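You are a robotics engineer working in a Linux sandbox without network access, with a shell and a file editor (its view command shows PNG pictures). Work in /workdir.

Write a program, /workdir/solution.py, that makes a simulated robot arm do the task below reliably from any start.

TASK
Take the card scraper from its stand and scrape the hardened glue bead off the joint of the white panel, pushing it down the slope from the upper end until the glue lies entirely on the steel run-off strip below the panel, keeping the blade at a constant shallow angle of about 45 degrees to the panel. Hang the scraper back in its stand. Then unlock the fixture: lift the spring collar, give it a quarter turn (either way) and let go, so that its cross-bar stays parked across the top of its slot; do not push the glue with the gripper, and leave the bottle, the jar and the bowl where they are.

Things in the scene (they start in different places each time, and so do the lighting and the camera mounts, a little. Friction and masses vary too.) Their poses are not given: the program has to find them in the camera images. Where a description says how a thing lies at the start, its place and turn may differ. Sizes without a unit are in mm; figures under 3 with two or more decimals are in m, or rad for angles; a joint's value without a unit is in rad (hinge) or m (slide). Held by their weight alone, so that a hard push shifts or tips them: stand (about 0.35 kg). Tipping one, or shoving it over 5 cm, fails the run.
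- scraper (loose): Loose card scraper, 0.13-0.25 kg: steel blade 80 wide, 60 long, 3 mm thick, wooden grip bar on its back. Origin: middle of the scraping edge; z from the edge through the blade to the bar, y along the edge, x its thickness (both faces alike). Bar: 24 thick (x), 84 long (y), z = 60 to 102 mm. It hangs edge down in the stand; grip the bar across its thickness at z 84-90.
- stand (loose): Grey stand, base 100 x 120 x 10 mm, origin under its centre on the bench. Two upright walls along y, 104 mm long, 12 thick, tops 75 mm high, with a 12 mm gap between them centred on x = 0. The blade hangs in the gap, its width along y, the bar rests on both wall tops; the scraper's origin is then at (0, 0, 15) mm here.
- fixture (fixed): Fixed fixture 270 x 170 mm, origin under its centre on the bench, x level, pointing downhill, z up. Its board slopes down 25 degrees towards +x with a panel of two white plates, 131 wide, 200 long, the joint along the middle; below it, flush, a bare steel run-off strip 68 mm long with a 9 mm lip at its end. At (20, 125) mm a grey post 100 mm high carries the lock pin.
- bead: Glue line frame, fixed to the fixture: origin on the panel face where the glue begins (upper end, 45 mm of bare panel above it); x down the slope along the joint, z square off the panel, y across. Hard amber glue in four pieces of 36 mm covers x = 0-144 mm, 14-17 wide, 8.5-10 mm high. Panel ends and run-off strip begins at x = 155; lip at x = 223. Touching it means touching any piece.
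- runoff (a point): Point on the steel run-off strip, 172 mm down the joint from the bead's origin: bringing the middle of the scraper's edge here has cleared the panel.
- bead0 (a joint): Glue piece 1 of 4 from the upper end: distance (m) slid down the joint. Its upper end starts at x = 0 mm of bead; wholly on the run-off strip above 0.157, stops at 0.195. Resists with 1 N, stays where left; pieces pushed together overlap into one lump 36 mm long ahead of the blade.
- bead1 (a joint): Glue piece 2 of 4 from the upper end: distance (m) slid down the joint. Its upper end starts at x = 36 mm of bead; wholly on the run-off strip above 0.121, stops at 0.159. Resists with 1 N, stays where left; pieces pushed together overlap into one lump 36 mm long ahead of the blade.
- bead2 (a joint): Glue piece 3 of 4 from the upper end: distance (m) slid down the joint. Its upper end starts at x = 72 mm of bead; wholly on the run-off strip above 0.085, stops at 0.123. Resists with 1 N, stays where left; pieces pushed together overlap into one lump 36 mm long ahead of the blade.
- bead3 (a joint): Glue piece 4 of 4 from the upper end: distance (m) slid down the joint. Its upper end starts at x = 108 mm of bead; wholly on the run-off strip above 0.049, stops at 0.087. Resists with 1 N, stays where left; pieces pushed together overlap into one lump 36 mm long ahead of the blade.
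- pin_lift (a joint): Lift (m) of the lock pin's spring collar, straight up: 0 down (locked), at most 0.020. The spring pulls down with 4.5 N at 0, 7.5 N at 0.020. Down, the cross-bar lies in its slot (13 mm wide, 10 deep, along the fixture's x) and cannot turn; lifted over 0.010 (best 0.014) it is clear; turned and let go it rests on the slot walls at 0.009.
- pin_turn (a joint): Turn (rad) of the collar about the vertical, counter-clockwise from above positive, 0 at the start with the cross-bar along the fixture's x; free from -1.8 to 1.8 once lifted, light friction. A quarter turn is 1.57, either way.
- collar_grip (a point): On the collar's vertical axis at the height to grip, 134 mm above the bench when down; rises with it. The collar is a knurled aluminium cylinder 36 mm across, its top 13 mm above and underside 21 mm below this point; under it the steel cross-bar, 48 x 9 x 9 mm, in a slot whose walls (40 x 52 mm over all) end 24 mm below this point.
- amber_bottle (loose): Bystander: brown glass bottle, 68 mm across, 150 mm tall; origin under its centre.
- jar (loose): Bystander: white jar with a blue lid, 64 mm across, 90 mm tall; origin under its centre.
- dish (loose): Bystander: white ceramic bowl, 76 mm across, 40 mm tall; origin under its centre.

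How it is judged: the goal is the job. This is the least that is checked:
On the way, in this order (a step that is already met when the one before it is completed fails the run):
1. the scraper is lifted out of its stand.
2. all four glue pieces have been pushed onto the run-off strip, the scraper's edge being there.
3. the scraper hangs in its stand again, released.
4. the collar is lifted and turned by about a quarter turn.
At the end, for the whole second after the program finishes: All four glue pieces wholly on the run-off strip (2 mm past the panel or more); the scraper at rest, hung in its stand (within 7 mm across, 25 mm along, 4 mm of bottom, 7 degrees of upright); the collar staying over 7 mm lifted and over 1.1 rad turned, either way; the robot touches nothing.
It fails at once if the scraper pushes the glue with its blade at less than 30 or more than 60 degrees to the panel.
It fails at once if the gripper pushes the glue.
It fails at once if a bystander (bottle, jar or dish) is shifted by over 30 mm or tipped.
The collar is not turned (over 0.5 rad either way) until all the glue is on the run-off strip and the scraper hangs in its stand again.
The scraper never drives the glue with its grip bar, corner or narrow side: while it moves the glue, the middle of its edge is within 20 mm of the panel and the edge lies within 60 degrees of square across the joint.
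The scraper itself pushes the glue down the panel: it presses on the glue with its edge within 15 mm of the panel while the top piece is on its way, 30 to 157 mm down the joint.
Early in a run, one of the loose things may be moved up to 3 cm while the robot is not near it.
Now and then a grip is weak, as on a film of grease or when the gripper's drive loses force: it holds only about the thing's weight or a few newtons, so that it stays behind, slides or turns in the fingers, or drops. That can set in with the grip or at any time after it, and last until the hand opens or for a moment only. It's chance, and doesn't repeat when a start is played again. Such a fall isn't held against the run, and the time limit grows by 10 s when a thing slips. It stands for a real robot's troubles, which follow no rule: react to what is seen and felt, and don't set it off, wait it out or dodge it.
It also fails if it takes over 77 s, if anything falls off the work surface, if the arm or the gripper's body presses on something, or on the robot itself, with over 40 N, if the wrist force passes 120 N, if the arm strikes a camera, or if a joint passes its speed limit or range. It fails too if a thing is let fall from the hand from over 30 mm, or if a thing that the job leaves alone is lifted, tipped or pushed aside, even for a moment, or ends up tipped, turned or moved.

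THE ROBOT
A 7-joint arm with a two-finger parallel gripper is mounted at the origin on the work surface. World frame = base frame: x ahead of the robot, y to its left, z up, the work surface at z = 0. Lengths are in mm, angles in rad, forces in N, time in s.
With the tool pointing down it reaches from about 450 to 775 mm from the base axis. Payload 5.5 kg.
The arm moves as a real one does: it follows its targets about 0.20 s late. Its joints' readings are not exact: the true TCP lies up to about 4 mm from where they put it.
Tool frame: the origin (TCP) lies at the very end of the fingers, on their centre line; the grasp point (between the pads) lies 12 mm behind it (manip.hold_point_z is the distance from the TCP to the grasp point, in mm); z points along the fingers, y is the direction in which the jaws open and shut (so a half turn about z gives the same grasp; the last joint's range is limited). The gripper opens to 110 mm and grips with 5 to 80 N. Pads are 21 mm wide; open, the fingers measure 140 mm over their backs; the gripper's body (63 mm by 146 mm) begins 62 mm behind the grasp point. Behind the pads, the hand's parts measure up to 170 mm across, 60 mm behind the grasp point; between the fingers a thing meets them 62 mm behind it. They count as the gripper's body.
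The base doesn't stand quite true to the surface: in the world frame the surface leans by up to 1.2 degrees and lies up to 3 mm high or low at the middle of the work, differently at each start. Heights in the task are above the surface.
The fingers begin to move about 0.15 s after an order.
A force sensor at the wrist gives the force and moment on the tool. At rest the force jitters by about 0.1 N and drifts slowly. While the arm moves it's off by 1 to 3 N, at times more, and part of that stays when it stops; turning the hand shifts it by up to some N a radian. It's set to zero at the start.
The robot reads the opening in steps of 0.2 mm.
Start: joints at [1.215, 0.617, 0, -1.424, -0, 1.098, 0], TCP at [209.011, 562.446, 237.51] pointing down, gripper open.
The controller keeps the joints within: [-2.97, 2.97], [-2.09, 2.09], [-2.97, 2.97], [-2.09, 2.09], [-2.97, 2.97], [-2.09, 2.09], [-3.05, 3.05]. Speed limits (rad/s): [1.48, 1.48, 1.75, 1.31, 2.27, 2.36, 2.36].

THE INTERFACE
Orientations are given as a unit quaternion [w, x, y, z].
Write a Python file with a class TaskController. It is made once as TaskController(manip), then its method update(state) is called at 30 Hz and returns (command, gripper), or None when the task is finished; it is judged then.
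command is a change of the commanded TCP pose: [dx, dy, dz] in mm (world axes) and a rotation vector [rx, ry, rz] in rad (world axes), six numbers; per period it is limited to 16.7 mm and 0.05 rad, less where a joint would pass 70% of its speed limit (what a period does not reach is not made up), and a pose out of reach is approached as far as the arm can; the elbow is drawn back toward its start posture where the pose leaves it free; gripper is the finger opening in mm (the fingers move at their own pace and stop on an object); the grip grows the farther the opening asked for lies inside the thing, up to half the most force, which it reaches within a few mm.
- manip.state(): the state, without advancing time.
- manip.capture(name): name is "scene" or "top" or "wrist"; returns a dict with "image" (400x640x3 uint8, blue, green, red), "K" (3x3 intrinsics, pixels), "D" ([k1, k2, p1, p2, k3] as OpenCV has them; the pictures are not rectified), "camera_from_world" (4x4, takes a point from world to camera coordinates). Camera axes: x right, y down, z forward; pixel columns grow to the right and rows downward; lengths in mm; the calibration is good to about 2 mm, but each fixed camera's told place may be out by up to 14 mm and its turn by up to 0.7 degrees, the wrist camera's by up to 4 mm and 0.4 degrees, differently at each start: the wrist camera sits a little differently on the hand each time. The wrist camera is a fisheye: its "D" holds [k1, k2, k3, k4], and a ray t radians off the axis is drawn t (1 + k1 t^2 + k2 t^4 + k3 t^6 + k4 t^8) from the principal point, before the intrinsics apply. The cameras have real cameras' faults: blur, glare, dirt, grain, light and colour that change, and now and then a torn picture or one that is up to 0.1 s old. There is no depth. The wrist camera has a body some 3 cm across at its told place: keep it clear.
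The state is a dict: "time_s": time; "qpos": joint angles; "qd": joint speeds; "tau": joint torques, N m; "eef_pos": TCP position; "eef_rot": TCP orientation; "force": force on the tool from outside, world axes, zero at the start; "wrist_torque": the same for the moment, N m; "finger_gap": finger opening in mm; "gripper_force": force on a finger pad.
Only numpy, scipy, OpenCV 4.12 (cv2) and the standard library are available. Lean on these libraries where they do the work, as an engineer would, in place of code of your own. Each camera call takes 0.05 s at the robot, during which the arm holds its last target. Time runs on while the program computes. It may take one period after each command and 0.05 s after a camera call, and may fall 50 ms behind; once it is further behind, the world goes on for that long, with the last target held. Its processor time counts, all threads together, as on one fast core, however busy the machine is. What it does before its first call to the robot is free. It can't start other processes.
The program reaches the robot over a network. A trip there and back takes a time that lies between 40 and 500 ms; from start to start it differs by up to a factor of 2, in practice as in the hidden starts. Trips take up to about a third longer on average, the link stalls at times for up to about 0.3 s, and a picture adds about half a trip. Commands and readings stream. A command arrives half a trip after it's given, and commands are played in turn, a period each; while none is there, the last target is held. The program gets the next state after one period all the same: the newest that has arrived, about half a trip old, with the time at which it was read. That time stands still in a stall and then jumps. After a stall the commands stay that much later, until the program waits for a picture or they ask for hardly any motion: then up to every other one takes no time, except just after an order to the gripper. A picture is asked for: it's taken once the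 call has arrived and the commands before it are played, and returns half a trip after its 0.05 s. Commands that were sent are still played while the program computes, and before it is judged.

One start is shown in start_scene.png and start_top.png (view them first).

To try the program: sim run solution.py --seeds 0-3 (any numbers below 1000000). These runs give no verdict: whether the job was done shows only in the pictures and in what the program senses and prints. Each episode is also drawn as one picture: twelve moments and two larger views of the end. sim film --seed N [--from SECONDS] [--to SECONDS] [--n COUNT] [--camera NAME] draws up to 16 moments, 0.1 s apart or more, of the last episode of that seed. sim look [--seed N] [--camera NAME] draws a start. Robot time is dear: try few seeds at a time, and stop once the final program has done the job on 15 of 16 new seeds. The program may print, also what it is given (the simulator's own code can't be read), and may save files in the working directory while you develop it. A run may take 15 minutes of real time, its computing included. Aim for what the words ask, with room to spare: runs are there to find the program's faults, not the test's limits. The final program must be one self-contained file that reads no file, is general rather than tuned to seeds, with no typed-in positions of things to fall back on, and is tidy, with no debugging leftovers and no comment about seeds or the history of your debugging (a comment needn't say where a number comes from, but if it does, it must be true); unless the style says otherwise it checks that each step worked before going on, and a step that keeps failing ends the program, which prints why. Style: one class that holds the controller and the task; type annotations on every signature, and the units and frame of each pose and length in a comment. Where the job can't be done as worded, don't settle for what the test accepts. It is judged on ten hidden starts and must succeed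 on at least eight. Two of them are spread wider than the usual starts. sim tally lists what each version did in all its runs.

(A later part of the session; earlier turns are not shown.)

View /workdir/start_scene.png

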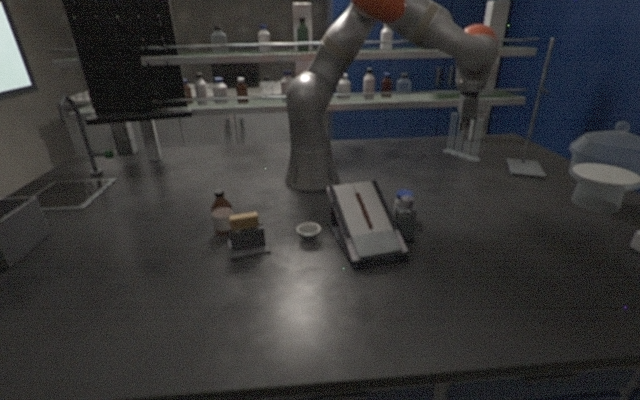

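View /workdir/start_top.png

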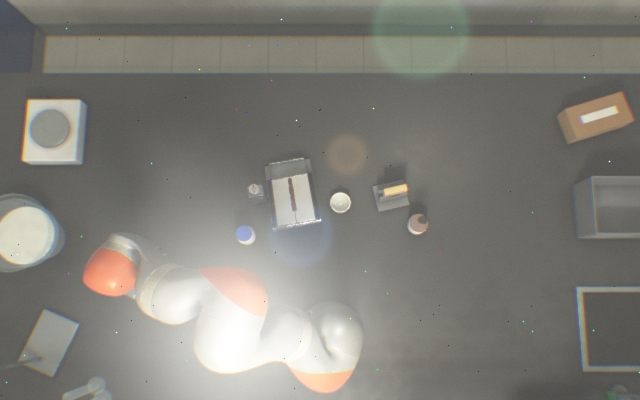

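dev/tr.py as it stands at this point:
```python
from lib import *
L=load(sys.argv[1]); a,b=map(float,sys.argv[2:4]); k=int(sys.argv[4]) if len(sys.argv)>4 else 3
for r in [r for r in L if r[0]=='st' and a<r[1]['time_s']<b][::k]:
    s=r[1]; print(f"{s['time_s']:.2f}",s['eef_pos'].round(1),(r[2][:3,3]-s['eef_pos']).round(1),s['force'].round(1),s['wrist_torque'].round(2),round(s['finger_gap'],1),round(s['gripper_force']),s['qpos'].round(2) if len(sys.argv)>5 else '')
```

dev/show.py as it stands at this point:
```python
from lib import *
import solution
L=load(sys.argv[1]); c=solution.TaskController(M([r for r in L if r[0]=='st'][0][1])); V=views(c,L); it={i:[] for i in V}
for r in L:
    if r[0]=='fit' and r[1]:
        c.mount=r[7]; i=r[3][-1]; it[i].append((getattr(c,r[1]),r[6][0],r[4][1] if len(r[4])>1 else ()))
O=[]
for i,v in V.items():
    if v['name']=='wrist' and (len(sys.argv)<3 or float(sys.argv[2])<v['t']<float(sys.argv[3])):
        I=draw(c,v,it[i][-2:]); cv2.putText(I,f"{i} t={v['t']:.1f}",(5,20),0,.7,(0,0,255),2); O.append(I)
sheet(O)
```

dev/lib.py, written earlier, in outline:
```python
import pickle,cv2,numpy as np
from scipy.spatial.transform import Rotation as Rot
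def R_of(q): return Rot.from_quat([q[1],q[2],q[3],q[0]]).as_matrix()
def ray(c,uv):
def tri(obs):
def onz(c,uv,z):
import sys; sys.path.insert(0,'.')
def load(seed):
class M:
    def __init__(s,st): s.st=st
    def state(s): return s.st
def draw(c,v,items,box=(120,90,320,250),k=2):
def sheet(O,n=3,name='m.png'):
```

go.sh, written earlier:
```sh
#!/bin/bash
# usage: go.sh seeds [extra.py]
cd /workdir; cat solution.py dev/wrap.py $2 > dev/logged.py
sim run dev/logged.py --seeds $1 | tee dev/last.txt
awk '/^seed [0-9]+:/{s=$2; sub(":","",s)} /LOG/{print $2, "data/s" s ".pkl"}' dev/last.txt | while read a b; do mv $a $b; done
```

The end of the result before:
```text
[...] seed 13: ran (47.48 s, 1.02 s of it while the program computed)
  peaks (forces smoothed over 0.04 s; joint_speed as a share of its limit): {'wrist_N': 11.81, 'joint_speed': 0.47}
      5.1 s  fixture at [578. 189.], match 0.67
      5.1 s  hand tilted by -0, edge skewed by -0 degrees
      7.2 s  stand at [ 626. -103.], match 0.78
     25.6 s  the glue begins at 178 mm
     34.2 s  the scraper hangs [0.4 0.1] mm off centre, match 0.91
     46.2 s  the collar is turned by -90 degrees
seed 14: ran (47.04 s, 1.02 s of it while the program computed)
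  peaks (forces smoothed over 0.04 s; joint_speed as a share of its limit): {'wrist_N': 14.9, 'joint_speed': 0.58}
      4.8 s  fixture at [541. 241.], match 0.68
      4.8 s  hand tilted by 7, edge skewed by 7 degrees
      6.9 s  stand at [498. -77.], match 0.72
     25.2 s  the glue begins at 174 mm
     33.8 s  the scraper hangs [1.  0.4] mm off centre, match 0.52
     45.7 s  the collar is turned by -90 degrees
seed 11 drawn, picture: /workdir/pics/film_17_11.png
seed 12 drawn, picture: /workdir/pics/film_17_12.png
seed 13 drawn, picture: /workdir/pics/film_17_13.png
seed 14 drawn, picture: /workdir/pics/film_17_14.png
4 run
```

```bash
cd /workdir; cat > dev/fault.py <<'E'


_Logged = TaskController
class TaskController(_Logged):
    """FAULTS: method name -> (delay s after its first call, opening, periods or None = until the hand opens)"""
    def __init__(s, m):
        s._due = []; s._k = 0; s._on = None; s._left = dict(FAULTS)
        for name in FAULTS:
            def hook(*a, name=name, f=getattr(s, name), **k):
                if name in s._left:
                    d, o, n = s._left.pop(name); s._due.append((s._k + int(d * 30), o, n))
                return f(*a, **k)
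            setattr(s, name, hook)
        super().__init__(m)
    def update(s, st):
        r = super().update(st); s._k += 1
        if r is None: return r
        for e in s._due:
            if s._k >= e[0] and r[1] == SQUEEZE:
                s._on = [e[1], e[2] or 10**6]; s._due.remove(e); s._say(f"FAULT {e}")
        if s._on and (r[1] != SQUEEZE or s._on[1] == 0): s._on = None
        if s._on: s._on[1] -= 1; return r[0], s._on[0]
        return r
E
f(){ (cat dev/fault.py; echo "FAULTS=$2") > dev/f.py; dev/go.sh $1 dev/f.py; }
f 15 "{'_take_scraper':(0,23.97,None),'_turn_collar':(0,35.8,None)}"
f 16 "{'_scrape':(1.5,24.3,2),'_turn_collar':(4.9,38,None)}"
f 17 "{'_stroke':(4,23.7,None)}"
```

```text
seed 15: ran (61.28 s, 1.32 s of it while the program computed)
  peaks (forces smoothed over 0.04 s; joint_speed as a share of its limit): {'wrist_N': 10.7, 'joint_speed': 0.48}
      6.1 s  fixture at [ 570. -239.], match 0.72
      6.1 s  hand tilted by -3, edge skewed by -3 degrees
      8.5 s  stand at [514. 232.], match 0.77
     11.0 s  FAULT (231, 23.97, None)
     13.9 s  the scraper did not come with the hand
     18.2 s  the scraper hangs [-0.4  0.3] mm off centre, match 0.86
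     37.0 s  the glue begins at 174 mm
     46.8 s  the scraper hangs [-0.4 -0.4] mm off centre, match 0.76
     51.6 s  FAULT (1379, 35.8, None)
     60.0 s  the collar is turned by -90 degrees
seed 15 drawn, picture: /workdir/pics/film_18_15.png
1 run
seed 16: ran (57.38 s, 0.77 s of it while the program computed)
  peaks (forces smoothed over 0.04 s; joint_speed as a share of its limit): {'wrist_N': 31.62, 'joint_speed': 0.66}
      5.2 s  fixture at [607. 121.], match 0.69
      5.2 s  hand tilted by -0, edge skewed by -0 degrees
      7.1 s  stand at [ 497. -121.], match 0.82
     13.1 s  FAULT (352, 24.3, 2)
     25.1 s  the glue begins at 182 mm
     25.1 s  the scraper has slipped: 1 mm along, -7 mm up, -1 degrees
     27.3 s  the scraper has slipped: 0 mm along, -8 mm up, -1 degrees
     35.4 s  the scraper hangs [-0.8  0.1] mm off centre, match 0.69
     43.1 s  FAULT (1219, 38, None)
     47.3 s  the collar is turned by -48 degrees
     56.0 s  the collar is turned by -90 degrees
seed 16 drawn, picture: /workdir/pics/film_19_16.png
1 run
seed 17: ran (73.14 s, 1.32 s of it while the program computed)
  peaks (forces smoothed over 0.04 s; joint_speed as a share of its limit): {'wrist_N': 12.81, 'joint_speed': 0.49}
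      6.3 s  fixture at [ 495. -236.], match 0.63
      6.3 s  hand tilted by -9, edge skewed by -9 degrees
      8.3 s  stand at [636. 134.], match 0.76
     21.0 s  FAULT (583, 23.7, None)
     21.3 s  stroke broken off: the grip gives way or the blade is caught
     23.8 s  the glue begins at 53 mm
     33.1 s  the scraper hangs [-0.6 -0.3] mm off centre, match 0.92
     50.5 s  the glue begins at 178 mm
     60.0 s  the scraper hangs [-0.4 -0.7] mm off centre, match 0.92
     71.8 s  the collar is turned by -90 degrees
seed 17 drawn, picture: /workdir/pics/film_20_17.png
1 run
```

```bash
cd /workdir; python3 dev/tr.py 15 10.8 18 5 | cut -c1-140; python3 dev/tr.py 15 51.5 57 10;  python3 dev/tr.py 16 13 14 2; python3 dev/tr.py 16 15 18.5 5;  python3 dev/tr.py 17 21 23 4; grep -h . /dev/null; python3 dev/show.py 16 8 36
```

View /workdir/m.png

```text
10.82 [512.2 230.7  94.6] [ 0.1 -0.1 -3. ] [-0.2  0.1 -0. ] [-0.1   0.01  0.  ] 58.1 0 
10.99 [512.2 230.5  92.3] [ 0.  -0.  -0.7] [-0.4  0.3  0.1] [-0.12 -0.   -0.01] 58.1 0 
11.16 [512.2 230.6  91.8] [ 0.  -0.  -0.2] [-0.3  0.1  0.6] [-0.1 -0.   0. ] 58.1 0 
11.32 [512.2 230.5  91.6] [ 0.  0. -0.] [-0.4 -0.1  0.4] [-0.09  0.01 -0.01] 29.8 0 
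11.49 [512.3 230.5  91.6] [-0.  0. -0.] [ 0.4 -0.1  0.2] [-0.1  -0.09 -0.02] 24.2 0 
11.66 [512.3 230.5  91.6] [-0. -0. -0.] [ 0.1 -0.1  0.6] [-0.09 -0.05 -0.03] 24.0 3 
11.82 [512.3 230.5  91.6] [-0. -0. -0.] [-0.1 -0.   0.7] [-0.09 -0.04 -0.02] 24.0 3 
11.99 [512.3 230.5  91.6] [-0.  0. -0.] [-0.  -0.1  0.7] [-0.1  -0.06 -0.04] 24.0 3 
12.16 [512.2 230.5  91.6] [ 0. -0.  0.] [0.1 0.  0.6] [-0.09 -0.06 -0.04] 24.0 3 
12.32 [512.3 230.5  91.7] [-0.  0. -0.] [ 0.  -0.   0.8] [-0.1  -0.06 -0.03] 24.0 3 
12.49 [512.3 230.6  91.6] [-0. -0. -0.] [ 0.1 -0.1  0.7] [-0.11 -0.05 -0.03] 24.0 3 
12.84 [512.2 230.5  91.8] [0.1 0.  5.5] [-0.4 -0.2 -2.4] [-0.12  0.   -0.01] 24.0 3 
13.01 [512.1 230.5  95.4] [ 0.2  0.1 16.7] [-0.1  0.1 -2.5] [-0.12 -0.01 -0.  ] 24.0 3 
13.18 [512.2 230.5 106.7] [ 0.1  0.1 22.1] [-0.2  0.1 -1.4] [-0.1   0.01 -0.02] 24.0 3 
13.34 [512.3 230.6 121.7] [-0.  -0.  14.5] [-0.1 -0.9 -1.3] [-0.1   0.01 -0.  ] 24.0 3 
13.51 [512.3 230.6 131.9] [-0.  -0.   4.7] [-0.3  0.5 -2.1] [-0.13  0.02 -0.01] 24.0 3 
13.68 [512.2 230.5 135.4] [0.  0.  1.2] [-0.2  0.1 -1.8] [-0.12  0.   -0.  ] 24.0 3 
14.04 [512.2 230.5 136.5] [0.1 0.  0.1] [-0.2  0.1 -2.1] [-0.12  0.03  0.  ] 24.0 3 
14.21 [512.2 230.5 136.3] [ 0.2  0.2 -7.5] [-0.3 -0.3 -1.4] [-0.11 -0.   -0.01] 24.0 3 
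14.38 [512.3 230.7 131.4] [  0.2   0.4 -12.3] [ 0.6  0.4 -1.3] [-0.12  0.01  0.01] 24.0 3 
14.54 [512.4 231.  122.9] [  0.2   0.5 -13.5] [-0.7 -0.4 -1.2] [-0.12  0.01 -0.  ] 24.0 3 
14.71 [512.5 231.3 113.4] [  0.2   0.5 -13.8] [-0.1 -0.2 -1.6] [-0.12  0.01 -0.01] 24.0 3 
14.88 [512.6 231.6 104. ] [ 0.2  0.2 -7.5] [-0.2 -0.1 -1.8] [-0.12  0.   -0.01] 24.0 3 
15.04 [512.6 231.7  98.4] [ 0.1  0.1 -3.5] [ 0.1 -0.1 -2.1] [-0.12  0.01 -0.02] 24.0 3 
15.21 [512.7 231.8  95.9] [ 0.1  0.  -2.5] [ 0.1 -0.1 -2.1] [-0.11  0.01  0.  ] 24.0 3 
15.38 [512.7 231.8  94.2] [ 0.1  0.  -1.4] [-0.2  0.1 -1.7] [-0.14  0.01  0.01] 24.0 3 
15.54 [512.7 231.8  93.1] [ 0.1  0.  -0.8] [-0.   0.1 -1.7] [-0.12  0.   -0.01] 24.0 3 
15.71 [512.7 231.8  92.6] [ 0.1  0.  -0.6] [ 0.2  0.1 -1.9] [-0.11  0.02  0.  ] 24.0 3 
15.88 [512.7 231.8  92.1] [ 0.1  0.  -0.5] [-0.1  0.1 -1.9] [-0.12  0.01 -0.02] 24.0 3 
16.04 [512.7 231.8  91.7] [ 0.1  0.  -0.5] [-0.1 -0.1 -1.9] [-0.12  0.01 -0.01] 24.0 3 
16.21 [512.8 231.8  91.5] [-0.1  0.   0.1] [-1.4 -0.7  5.6] [-0.18  0.29 -0.02] 24.0 3 
16.38 [512.7 231.8  91.5] [-0.   0.   0.1] [ 0.3 -0.2 -0.2] [-0.14 -0.05 -0.  ] 24.0 2 
16.54 [512.7 231.8  91.5] [0.1 0.  0.1] [ 0.   0.2 -1.4] [-0.11 -0.01 -0.02] 24.0 2 
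16.71 [512.7 231.9  91.6] [ 0. -0.  0.] [-0.2  0.   0.4] [-0.09  0.    0.  ] 46.0 0 
16.88 [512.7 231.9  91.6] [ 0. -0. -0.] [ 0.  -0.2  0.4] [-0.09  0.01 -0.02] 57.7 0 
17.04 [512.7 231.9  91.7] [-0.  -0.   6.1] [-0.  -0.1  0.1] [-0.1   0.01  0.01] 57.9 0 
17.21 [512.6 231.8  95.5] [-0.1 -0.1 24.1] [-0.5 -0.  -1.1] [-0.1   0.02  0.  ] 58.1 0 
17.38 [512.6 231.8 111. ] [-0.3 -0.2 38.2] [-0.9 -0.7 -0.2] [-0.11  0.01 -0.02] 58.1 0 
17.54 [512.6 231.8 136. ] [-0.4 -0.3 28.7] [-0.   0.5 -0.1] [-0.08  0.01  0.01] 58.1 0 
17.71 [512.5 231.7 155.9] [-0.4 -0.2 10.7] [-0.8  0.3  0.7] [-0.1   0.    0.01] 58.1 0 
17.88 [512.3 231.5 164. ] [-0.2 -0.1  2.6] [-0.6  0.3  0.7] [-0.1   0.01 -0.  ] 58.1 0 
51.51 [ 620.6 -123.5  121. ] [ 0.   0.  -0.4] [-0.   0.2  0.5] [-0.03 -0.01  0.01] 58.1 0 
51.84 [ 620.6 -123.5  120.6] [ 0. -0. -0.] [-0.1  0.1  0.3] [-0.03 -0.02 -0.  ] 55.1 0 
52.17 [ 620.1 -123.3  120.6] [ 0.5 -0.1  0. ] [-7.8  1.9  6.2] [0.36 1.56 0.  ] 35.9 5 
52.51 [ 620.1 -123.3  120.6] [ 0.5 -0.1  0. ] [-7.8  2.   6. ] [0.36 1.57 0.02] 35.9 5 
52.84 [ 620.1 -123.3  120.5] [ 0.5 -0.1  0.1] [-7.7  1.9  6.2] [0.36 1.57 0.01] 35.9 5 
53.17 [ 620.1 -123.3  120.6] [ 0.5 -0.2  0.3] [-7.9  1.9  6.2] [0.35 1.59 0.01] 35.9 5 
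53.51 [ 620.  -123.4  121.9] [ 0.6 -0.1  5.7] [-4.4  1.  -6.4] [0.14 0.73 0.01] 35.9 5 
53.84 [ 620.  -123.4  129.5] [ 0.6 -0.1  4.8] [-4.2  0.3 -7.8] [0.03 0.76 0.01] 35.9 5 
54.17 [ 620.  -123.5  133.7] [ 0.6 -0.1  0.9] [-4.3  0.2 -7.9] [-0.02  0.72  0.  ] 35.9 5 
54.51 [ 620.  -123.5  134.1] [ 0.6 -0.1  0.5] [-4.3  0.1 -8. ] [-0.03  0.69  0.  ] 35.9 5 
54.84 [ 619.9 -123.4  134.1] [ 0.7 -0.1  0.5] [-4.1  0.5 -7.4] [0.08 0.79 0.04] 35.9 5 
55.17 [ 619.9 -123.4  134. ] [ 0.7 -0.1  0.6] [-4.9  0.5 -6.9] [0.13 0.89 0.05] 35.9 5 
55.51 [ 619.8 -123.3  133.9] [ 0.8 -0.2  0.7] [-5.3  1.6 -7.6] [0.37 1.11 0.05] 35.9 5 
55.84 [ 619.8 -123.2  134. ] [ 0.8 -0.4  0.6] [-5.1  2.7 -7.2] [0.63 1.14 0.05] 35.9 6 
56.17 [ 619.8 -123.1  134. ] [ 0.8 -0.4  0.6] [-5.5  2.6 -7.6] [0.81 1.13 0.05] 35.9 6 
56.51 [ 619.9 -123.1  134. ] [ 0.7 -0.4  0.1] [-4.9  2.9 -7.9] [0.83 1.06 0.05] 35.9 6 
56.84 [ 619.9 -123.1  133. ] [ 0.7 -0.4 -1.1] [-5.1  3.3 -7. ] [0.88 1.09 0.03] 35.9 6 
13.03 [495.8 -31.  264.8] [-3.1 77.5  0.2] [-1.  -1.8 -1.6] [-0.07  0.18 -0.01] 23.8 40 
13.09 [495.5 -10.6 264.7] [-3.2 78.3  0.3] [-1.3 -0.7 -2.4] [-0.02  0.23 -0.03] 23.8 40 
13.16 [495.   10.2 264.7] [-3.2 78.4  0.3] [ 0.2 -1.  -2.6] [ 0.01  0.29 -0.01] 23.8 40 
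13.22 [494.6  30.8 264.7] [-3.2 75.   0.3] [ 0.2  0.4 -1.7] [ 0.03  0.34 -0.  ] 23.8 40 
13.29 [494.1  51.  264.6] [-2.9 68.1  0.4] [-0.7  1.  -3.1] [ 0.06  0.4  -0.01] 23.8 40 
13.36 [493.5  70.1 264.6] [-2.6 58.   0.4] [-1.1  1.6 -1.2] [0.14 0.42 0.  ] 23.8 40 
13.43 [492.9  87.4 264.6] [-2.1 45.8  0.4] [-0.2  1.7 -2.6] [0.15 0.47 0.02] 23.8 40 
13.49 [492.3 102.  264.6] [-1.5 32.2 -0.4] [ 0.   1.5 -1.9] [0.16 0.51 0.04] 23.8 40 
13.56 [491.9 113.3 264.7] [-1.1 20.9 -4.2] [ 0.7  1.7 -1.1] [0.21 0.51 0.03] 23.8 40 
13.62 [491.5 121.1 264.5] [ -0.7  13.1 -10.7] [-0.9  1.2 -0.7] [0.16 0.55 0.03] 23.8 40 
13.69 [491.3 125.8 263.3] [ -0.5   8.5 -19.1] [0.  1.1 0.1] [0.14 0.53 0.02] 23.8 40 
13.76 [491.1 128.5 260.1] [ -0.3   5.8 -25.7] [1.  0.4 0.9] [ 0.11  0.55 -0.01] 23.8 40 
13.82 [491.1 130.  254.8] [ -0.3   4.3 -27. ] [0.8 0.4 0.1] [0.1  0.56 0.  ] 23.8 40 
13.89 [491.1 130.8 247.7] [ -0.3   3.4 -23.7] [ 0.8 -0.2 -0.6] [ 0.09  0.56 -0.02] 23.8 40 
13.96 [491.1 131.2 240.4] [ -0.3   3.  -17.2] [ 0.6 -0.5 -2.5] [ 0.07  0.57 -0.01] 23.8 40 
15.03 [490.8 131.8 223.2] [-0.   2.4  0. ] [ 0.3  0.1 -1.2] [ 0.09  0.58 -0.01] 23.8 40 
15.19 [490.8 131.8 223.2] [0.  0.1 0. ] [ 0.3  0.2 -1.2] [ 0.08  0.58 -0.02] 23.8 40 
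15.36 [490.8 131.9 223.2] [-0.   1.4  0. ] [ 0.3 -0.  -1.1] [ 0.08  0.57 -0.01] 23.8 40 
15.53 [490.8 132.7 223.2] [-0.   1.6  0. ] [ 0.4 -0.1 -1. ] [ 0.06  0.57 -0.01] 23.8 40 
15.69 [490.8 133.7 223.2] [0.  0.5 0. ] [ 0.1  0.  -1. ] [ 0.08  0.59 -0.02] 23.8 40 
16.04 [490.8 134.2 223.2] [-0.   0.  -0.1] [ 0.3  0.1 -1.1] [ 0.07  0.59 -0.03] 23.8 40 
16.21 [490.7 134.2 223.1] [-0.7  0.1 -1.5] [ 0.4 -0.1 -0.7] [ 0.07  0.59 -0.  ] 23.8 40 
16.38 [490.2 134.3 222.1] [-1.6  0.1 -3.5] [ 0.5  0.2 -0.9] [ 0.09  0.56 -0.01] 23.8 40 
16.54 [489.1 134.3 219.7] [-1.3  0.1 -2.7] [ 0.4 -0.  -1.2] [ 0.06  0.58 -0.01] 23.8 40 
16.71 [488.2 134.4 217.8] [-0.7  0.  -1.6] [ 0.6 -0.2 -1.2] [ 0.07  0.57 -0.01] 23.8 40 
16.88 [487.7 134.4 216.7] [-0.7  0.1 -1.4] [ 1.3  0.1 -0.2] [0.2  0.28 0.01] 23.8 40 
17.04 [487.7 134.5 216.1] [ 0.  -0.1  0.4] [ 2.2 -0.7  4. ] [ 0.03 -0.41 -0.1 ] 23.8 40 
17.21 [487.8 134.5 216.4] [-0.1 -0.   0.1] [ 1.5 -0.   0.7] [ 0.15  0.11 -0.03] 23.8 40 
17.38 [487.8 134.4 216.5] [-0.1 -0.  -0. ] [1.1 0.1 0.1] [ 0.13  0.28 -0.01] 23.8 40 
17.54 [488.1 134.4 216.4] [ 5.5 -0.5 -2.8] [0.3 0.1 0.8] [ 0.09  0.35 -0.05] 23.8 40 
17.71 [491.6 134.1 214.8] [ 8.  -0.8 -4. ] [1.  0.3 0.4] [ 0.1   0.31 -0.03] 23.8 40 
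17.88 [497.  133.6 212.2] [ 8.6 -0.8 -4.3] [ 1.  -0.3  0.8] [ 0.12  0.26 -0.03] 23.8 40 
18.04 [502.9 133.1 209.4] [ 8.7 -0.9 -4.4] [-0.4 -0.   1.9] [ 0.11  0.35 -0.04] 23.8 40 
18.21 [508.8 132.6 206.5] [ 8.8 -0.8 -4.3] [ 0.4 -0.2  2. ] [ 0.1   0.34 -0.04] 23.8 40 
18.38 [514.8 132.1 203.7] [ 8.8 -0.9 -4.3] [ 0.8 -0.1  2.3] [ 0.11  0.34 -0.06] 23.8 40 
21.03 [ 421.5 -235.3  185.7] [ 9.   0.  -4.1] [-0.9 -0.1  2.8] [-0.08  0.52  0.01] 23.8 40 
21.17 [ 426.3 -235.2  183.5] [ 9.  -0.  -4.1] [-1.  -0.6  2.1] [-0.07  0.54  0.03] 23.8 40 
21.30 [ 431.1 -235.3  181.3] [-1.2  0.   0.6] [-1.8 -0.6  1.6] [-0.16  0.59  0.  ] 24.0 12 
21.43 [ 433.7 -235.2  180.2] [-3.8 -0.1 10.9] [ 1.4  0.3 -1.4] [-0.33  0.3  -0.07] 24.0 12 
21.57 [ 431.4 -235.2  184.6] [-1.5 -0.  30.5] [-0.3 -0.2 -3.8] [-0.41  0.72  0.02] 24.0 12 
21.70 [ 430.5 -235.2  198.7] [-0.6 -0.  46.9] [-1.   0.3 -4.9] [-0.45  0.74  0.01] 24.0 12 
21.83 [ 430.6 -235.4  222.8] [-0.7  0.1 39.4] [-0.7  0.8 -3.4] [-0.4   0.67  0.  ] 24.0 12 
21.97 [ 430.6 -235.5  245.4] [ 0.1 -1.  19.7] [-0.2  0.  -1.5] [-0.39  0.64  0.01] 24.0 12 
22.10 [ 430.5 -235.8  258.2] [ 4.4 -7.8  7.3] [-0.3  0.5 -1.2] [-0.36  0.67  0.02] 24.0 12 
22.23 [ 432.2 -239.1  263.1] [ 10.6 -17.9   3.5] [-1.2  0.6 -2.2] [-0.35  0.68  0.03] 24.0 12 
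22.36 [ 436.8 -246.8  265. ] [ 15.9 -26.8   2.7] [-1.3  0.5 -2.4] [-0.31  0.65  0.04] 24.0 12 
22.50 [ 445.1 -260.7  266.4] [ 17.5 -29.6   2.4] [-0.6 -0.9 -1.5] [-0.3   0.56  0.01] 24.0 12 
22.63 [ 454.4 -276.2  267.6] [ 18.  -30.7   2.4] [ 0.   0.8 -3. ] [-0.25  0.43  0.  ] 24.0 12 
22.77 [ 464.1 -292.6  268.8] [ 18.2 -30.9   2.4] [-0.4  0.6 -1.9] [-0.21  0.34 -0.01] 24.0 12 
22.90 [ 473.9 -309.2  269.9] [ 17.2 -29.1   2.2] [-1.4  0.7 -2.4] [-0.14  0.26  0.  ] 24.0 12
```

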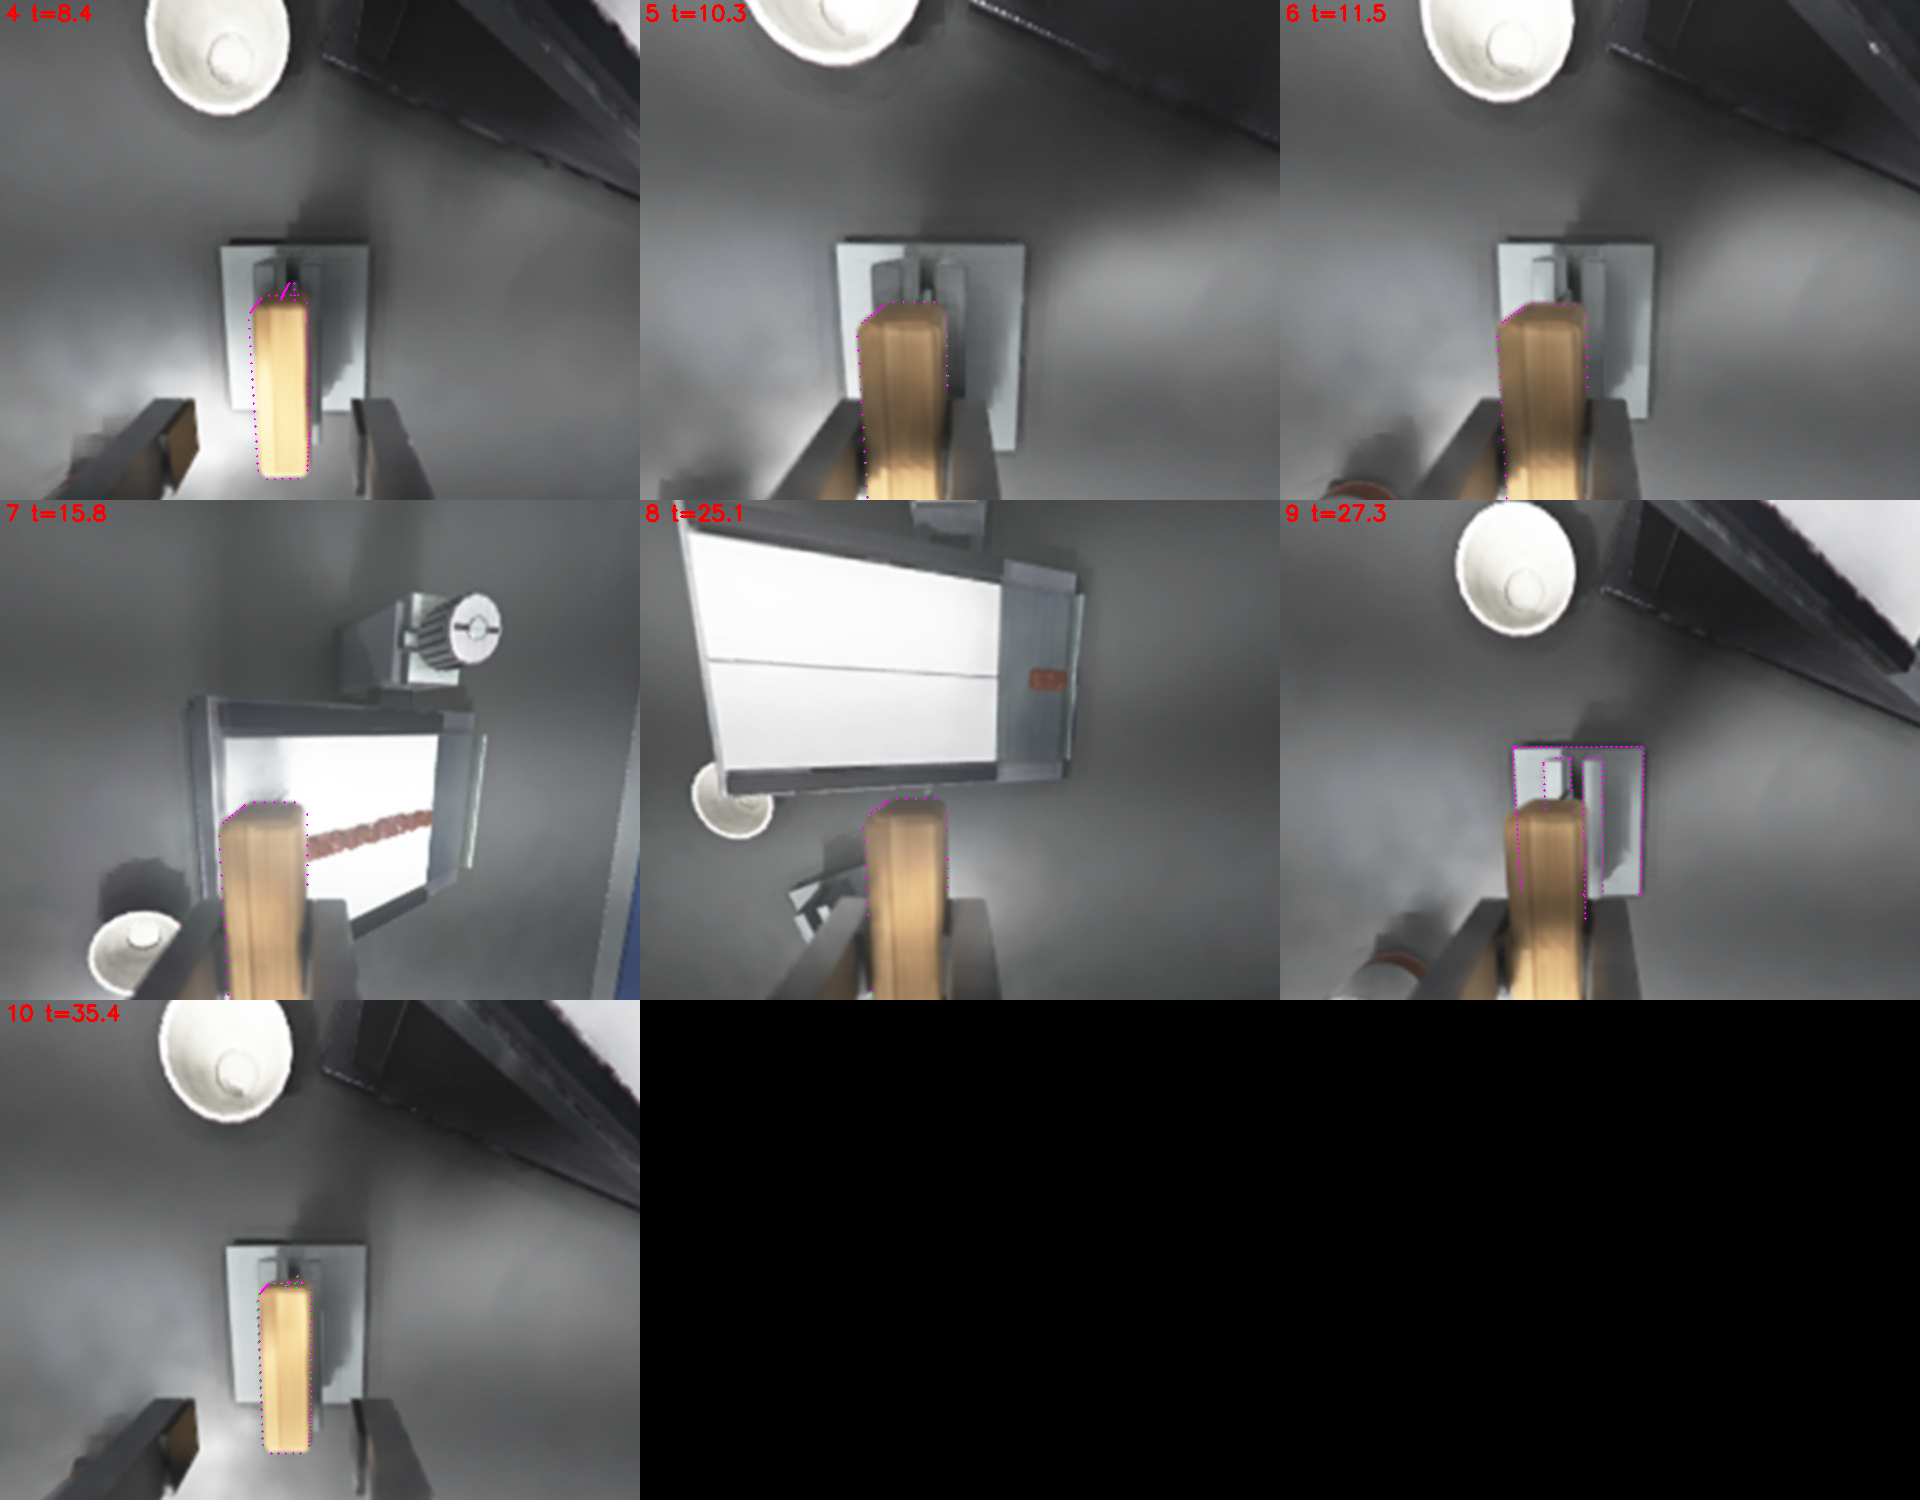

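```bash
cd /workdir; cat > dev/scan.py <<'E'
from lib import *
for seed in map(int,sys.argv[1:]):
    L=[r for r in load(seed) if r[0]=='st']; n=0; bad=[]
    for r in L:
        n=n+1 if r[3]==10 or r[3]==22 else 0
        if n>20 and r[1]['gripper_force']<36: bad.append((round(r[1]['time_s'],2),round(r[1]['gripper_force']),round(r[1]['finger_gap'],1)))
    t=np.array([r[1]['time_s'] for r in L]); F=np.array([np.linalg.norm(r[1]['force']) for r in L])
    print(seed,len(bad),bad[:6],'Fmax',F.max().round(1),'at',t[F.argmax()].round(1))
E
python3 dev/scan.py $(seq 0 17); python3 dev/tr.py 12 31 33 2
```

```text
0 2 [(15.38, 21, 24.0), (15.42, 16, 24.0)] Fmax 8.5 at 18.8
1 0 [] Fmax 51.2 at 28.5
2 0 [] Fmax 39.0 at 32.0
3 0 [] Fmax 22.9 at 39.6
4 0 [] Fmax 10.7 at 30.8
5 0 [] Fmax 14.6 at 41.0
6 0 [] Fmax 15.4 at 17.7
7 0 [] Fmax 12.7 at 40.8
8 0 [] Fmax 12.0 at 43.1
9 0 [] Fmax 15.5 at 39.0
10 0 [] Fmax 16.3 at 33.2
11 0 [] Fmax 10.7 at 44.6
12 0 [] Fmax 32.4 at 38.4
13 0 [] Fmax 26.3 at 39.2
14 0 [] Fmax 15.6 at 38.8
15 281 [(11.69, 3, 24.0), (11.72, 3, 24.0), (11.76, 3, 24.0), (11.79, 3, 24.0), (11.82, 3, 24.0), (11.86, 3, 24.0)] Fmax 12.4 at 44.8
16 44 [(13.32, 0, 24.2), (16.77, 22, 24.0), (16.81, 12, 24.0), (16.84, 11, 24.0), (43.31, 5, 36.1), (43.34, 1, 36.9)] Fmax 46.7 at 50.2
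17 290 [(21.27, 13, 24.0), (21.3, 12, 24.0), (21.33, 12, 24.0), (21.37, 12, 24.0), (21.4, 12, 24.0), (21.43, 12, 24.0)] Fmax 12.7 at 68.2
31.03 [513.6 -81.   90.8] [ 0.1 -0.  -0.6] [-0.4  0.1 -1. ] [-0.   -0.02  0.  ] 23.8 40 
31.10 [513.6 -81.   90.6] [ 0.  -0.  -0.6] [-0.4  0.2 -1. ] [-0.01 -0.01 -0.01] 23.8 40 
31.17 [513.6 -81.1  90.4] [ 0.   0.  -0.6] [-0.3  0.3 -1.1] [-0.01 -0.02 -0.01] 23.8 40 
31.23 [513.6 -81.   90.3] [ 0.  -0.  -0.6] [-0.2  0.3 -1.1] [0. 0. 0.] 23.8 40 
31.30 [513.6 -81.1  90.1] [ 0.  -0.  -0.5] [-0.2  0.2 -1.1] [ 0. -0.  0.] 23.8 40 
31.37 [513.6 -81.1  90. ] [ 0.  -0.  -0.6] [-2.1  0.3  5.7] [ 0.04  0.31 -0.  ] 23.8 40 
31.43 [513.6 -81.1  89.9] [-0.  -0.   0.1] [-4.2  0.6 12.8] [ 0.09  0.7  -0.01] 23.8 40 
31.50 [513.6 -81.1  89.9] [-0.  0.  0.] [-4.   0.5 10.9] [ 0.09  0.65 -0.02] 23.8 40 
31.57 [513.6 -81.1  89.9] [ 0. -0.  0.] [-3.3  0.2  7.4] [ 0.04  0.51 -0.02] 23.8 40 
31.63 [513.6 -81.1  89.9] [0. 0. 0.] [-2.4  0.   4.6] [-0.01  0.37 -0.01] 23.8 40 
31.69 [513.6 -81.1  89.9] [0. 0. 0.] [-1.7 -0.1  2.8] [-0.03  0.2  -0.03] 23.8 40 
31.77 [513.6 -81.1  90. ] [-0.  0. -0.] [-0.9 -0.3  1.6] [-0.07  0.13 -0.02] 23.8 40 
31.83 [513.6 -81.1  90. ] [ 0.  0. -0.] [-0.8 -0.4  1. ] [-0.08  0.08 -0.02] 23.8 40 
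31.90 [513.6 -81.1  90. ] [-0.  0. -0.] [-0.6  0.1  0.5] [ 0.    0.03 -0.  ] 24.4 0 
31.97 [513.6 -81.1  89.9] [-0. -0.  0.] [-0.3  0.1  0.4] [-0.01 -0.02 -0.02] 40.8 0 
32.03 [513.6 -81.1  90. ] [ 0. -0.  0.] [-0.3  0.   0.3] [ 0.01 -0.01 -0.02] 53.8 0 
32.10 [513.6 -81.1  90. ] [0. 0. 0.] [-0.4  0.2  0.2] [-0.01 -0.01 -0.  ] 57.0 0 
32.17 [513.6 -81.1  90. ] [-0. -0. -0.] [-0.3 -0.2  0.4] [-0.01 -0.01 -0.01] 57.7 0 
32.23 [513.6 -81.1  90. ] [-0.   0.   0.6] [-0.4  0.1  0.4] [-0.    0.01  0.01] 57.9 0 
32.30 [513.6 -81.1  90. ] [-0.1  0.   3.7] [-0.4 -0.   0.5] [-0.01 -0.01 -0.01] 57.9 0 
32.37 [513.6 -81.1  90.3] [-0.1  0.1  8.9] [-0.5 -0.3 -0.4] [ 0.01 -0.01 -0.02] 58.1 0 
32.43 [513.5 -81.   91.8] [-0.2  0.2 15.6] [-0.5  0.1 -0.8] [ 0.01 -0.   -0.01] 58.1 0 
32.50 [513.5 -81.   94.9] [-0.3  0.3 23.1] [-0.3 -0.4 -1.4] [ 0.    0.01 -0.01] 58.1 0 
32.57 [513.4 -80.9  99.9] [-0.5  0.4 30.8] [-0.1  0.4 -1.3] [-0.01  0.01 -0.  ] 58.1 0 
32.58 [513.4 -80.9 101.6] [-0.6  0.5 41. ] [-0.4  0.8 -1. ] [-0.01  0.01  0.  ] 58.1 0 
32.58 [513.4 -80.9 101.6] [-0.8  0.6 50.3] [-0.4  0.8 -1. ] [-0.01  0.01  0.  ] 58.1 0 
32.77 [513.4 -80.7 124.4] [-0.9  0.5 34.3] [-0.9  0.4  1.1] [ 0.   -0.01 -0.02] 58.1 0 
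32.83 [513.3 -80.6 130. ] [-0.8  0.4 33. ] [-0.2 -0.3 -0.1] [-0.   -0.01 -0.01] 58.1 0 
32.90 [513.  -80.5 135.8] [-0.6  0.4 29.2] [-0.8  0.  -0.8] [ 0.01  0.   -0.01] 58.1 0 
32.97 [512.9 -80.5 142.5] [-0.5  0.3 22.4] [-1.2  0.2  0.2] [ 0. -0.  0.] 58.1 0
```

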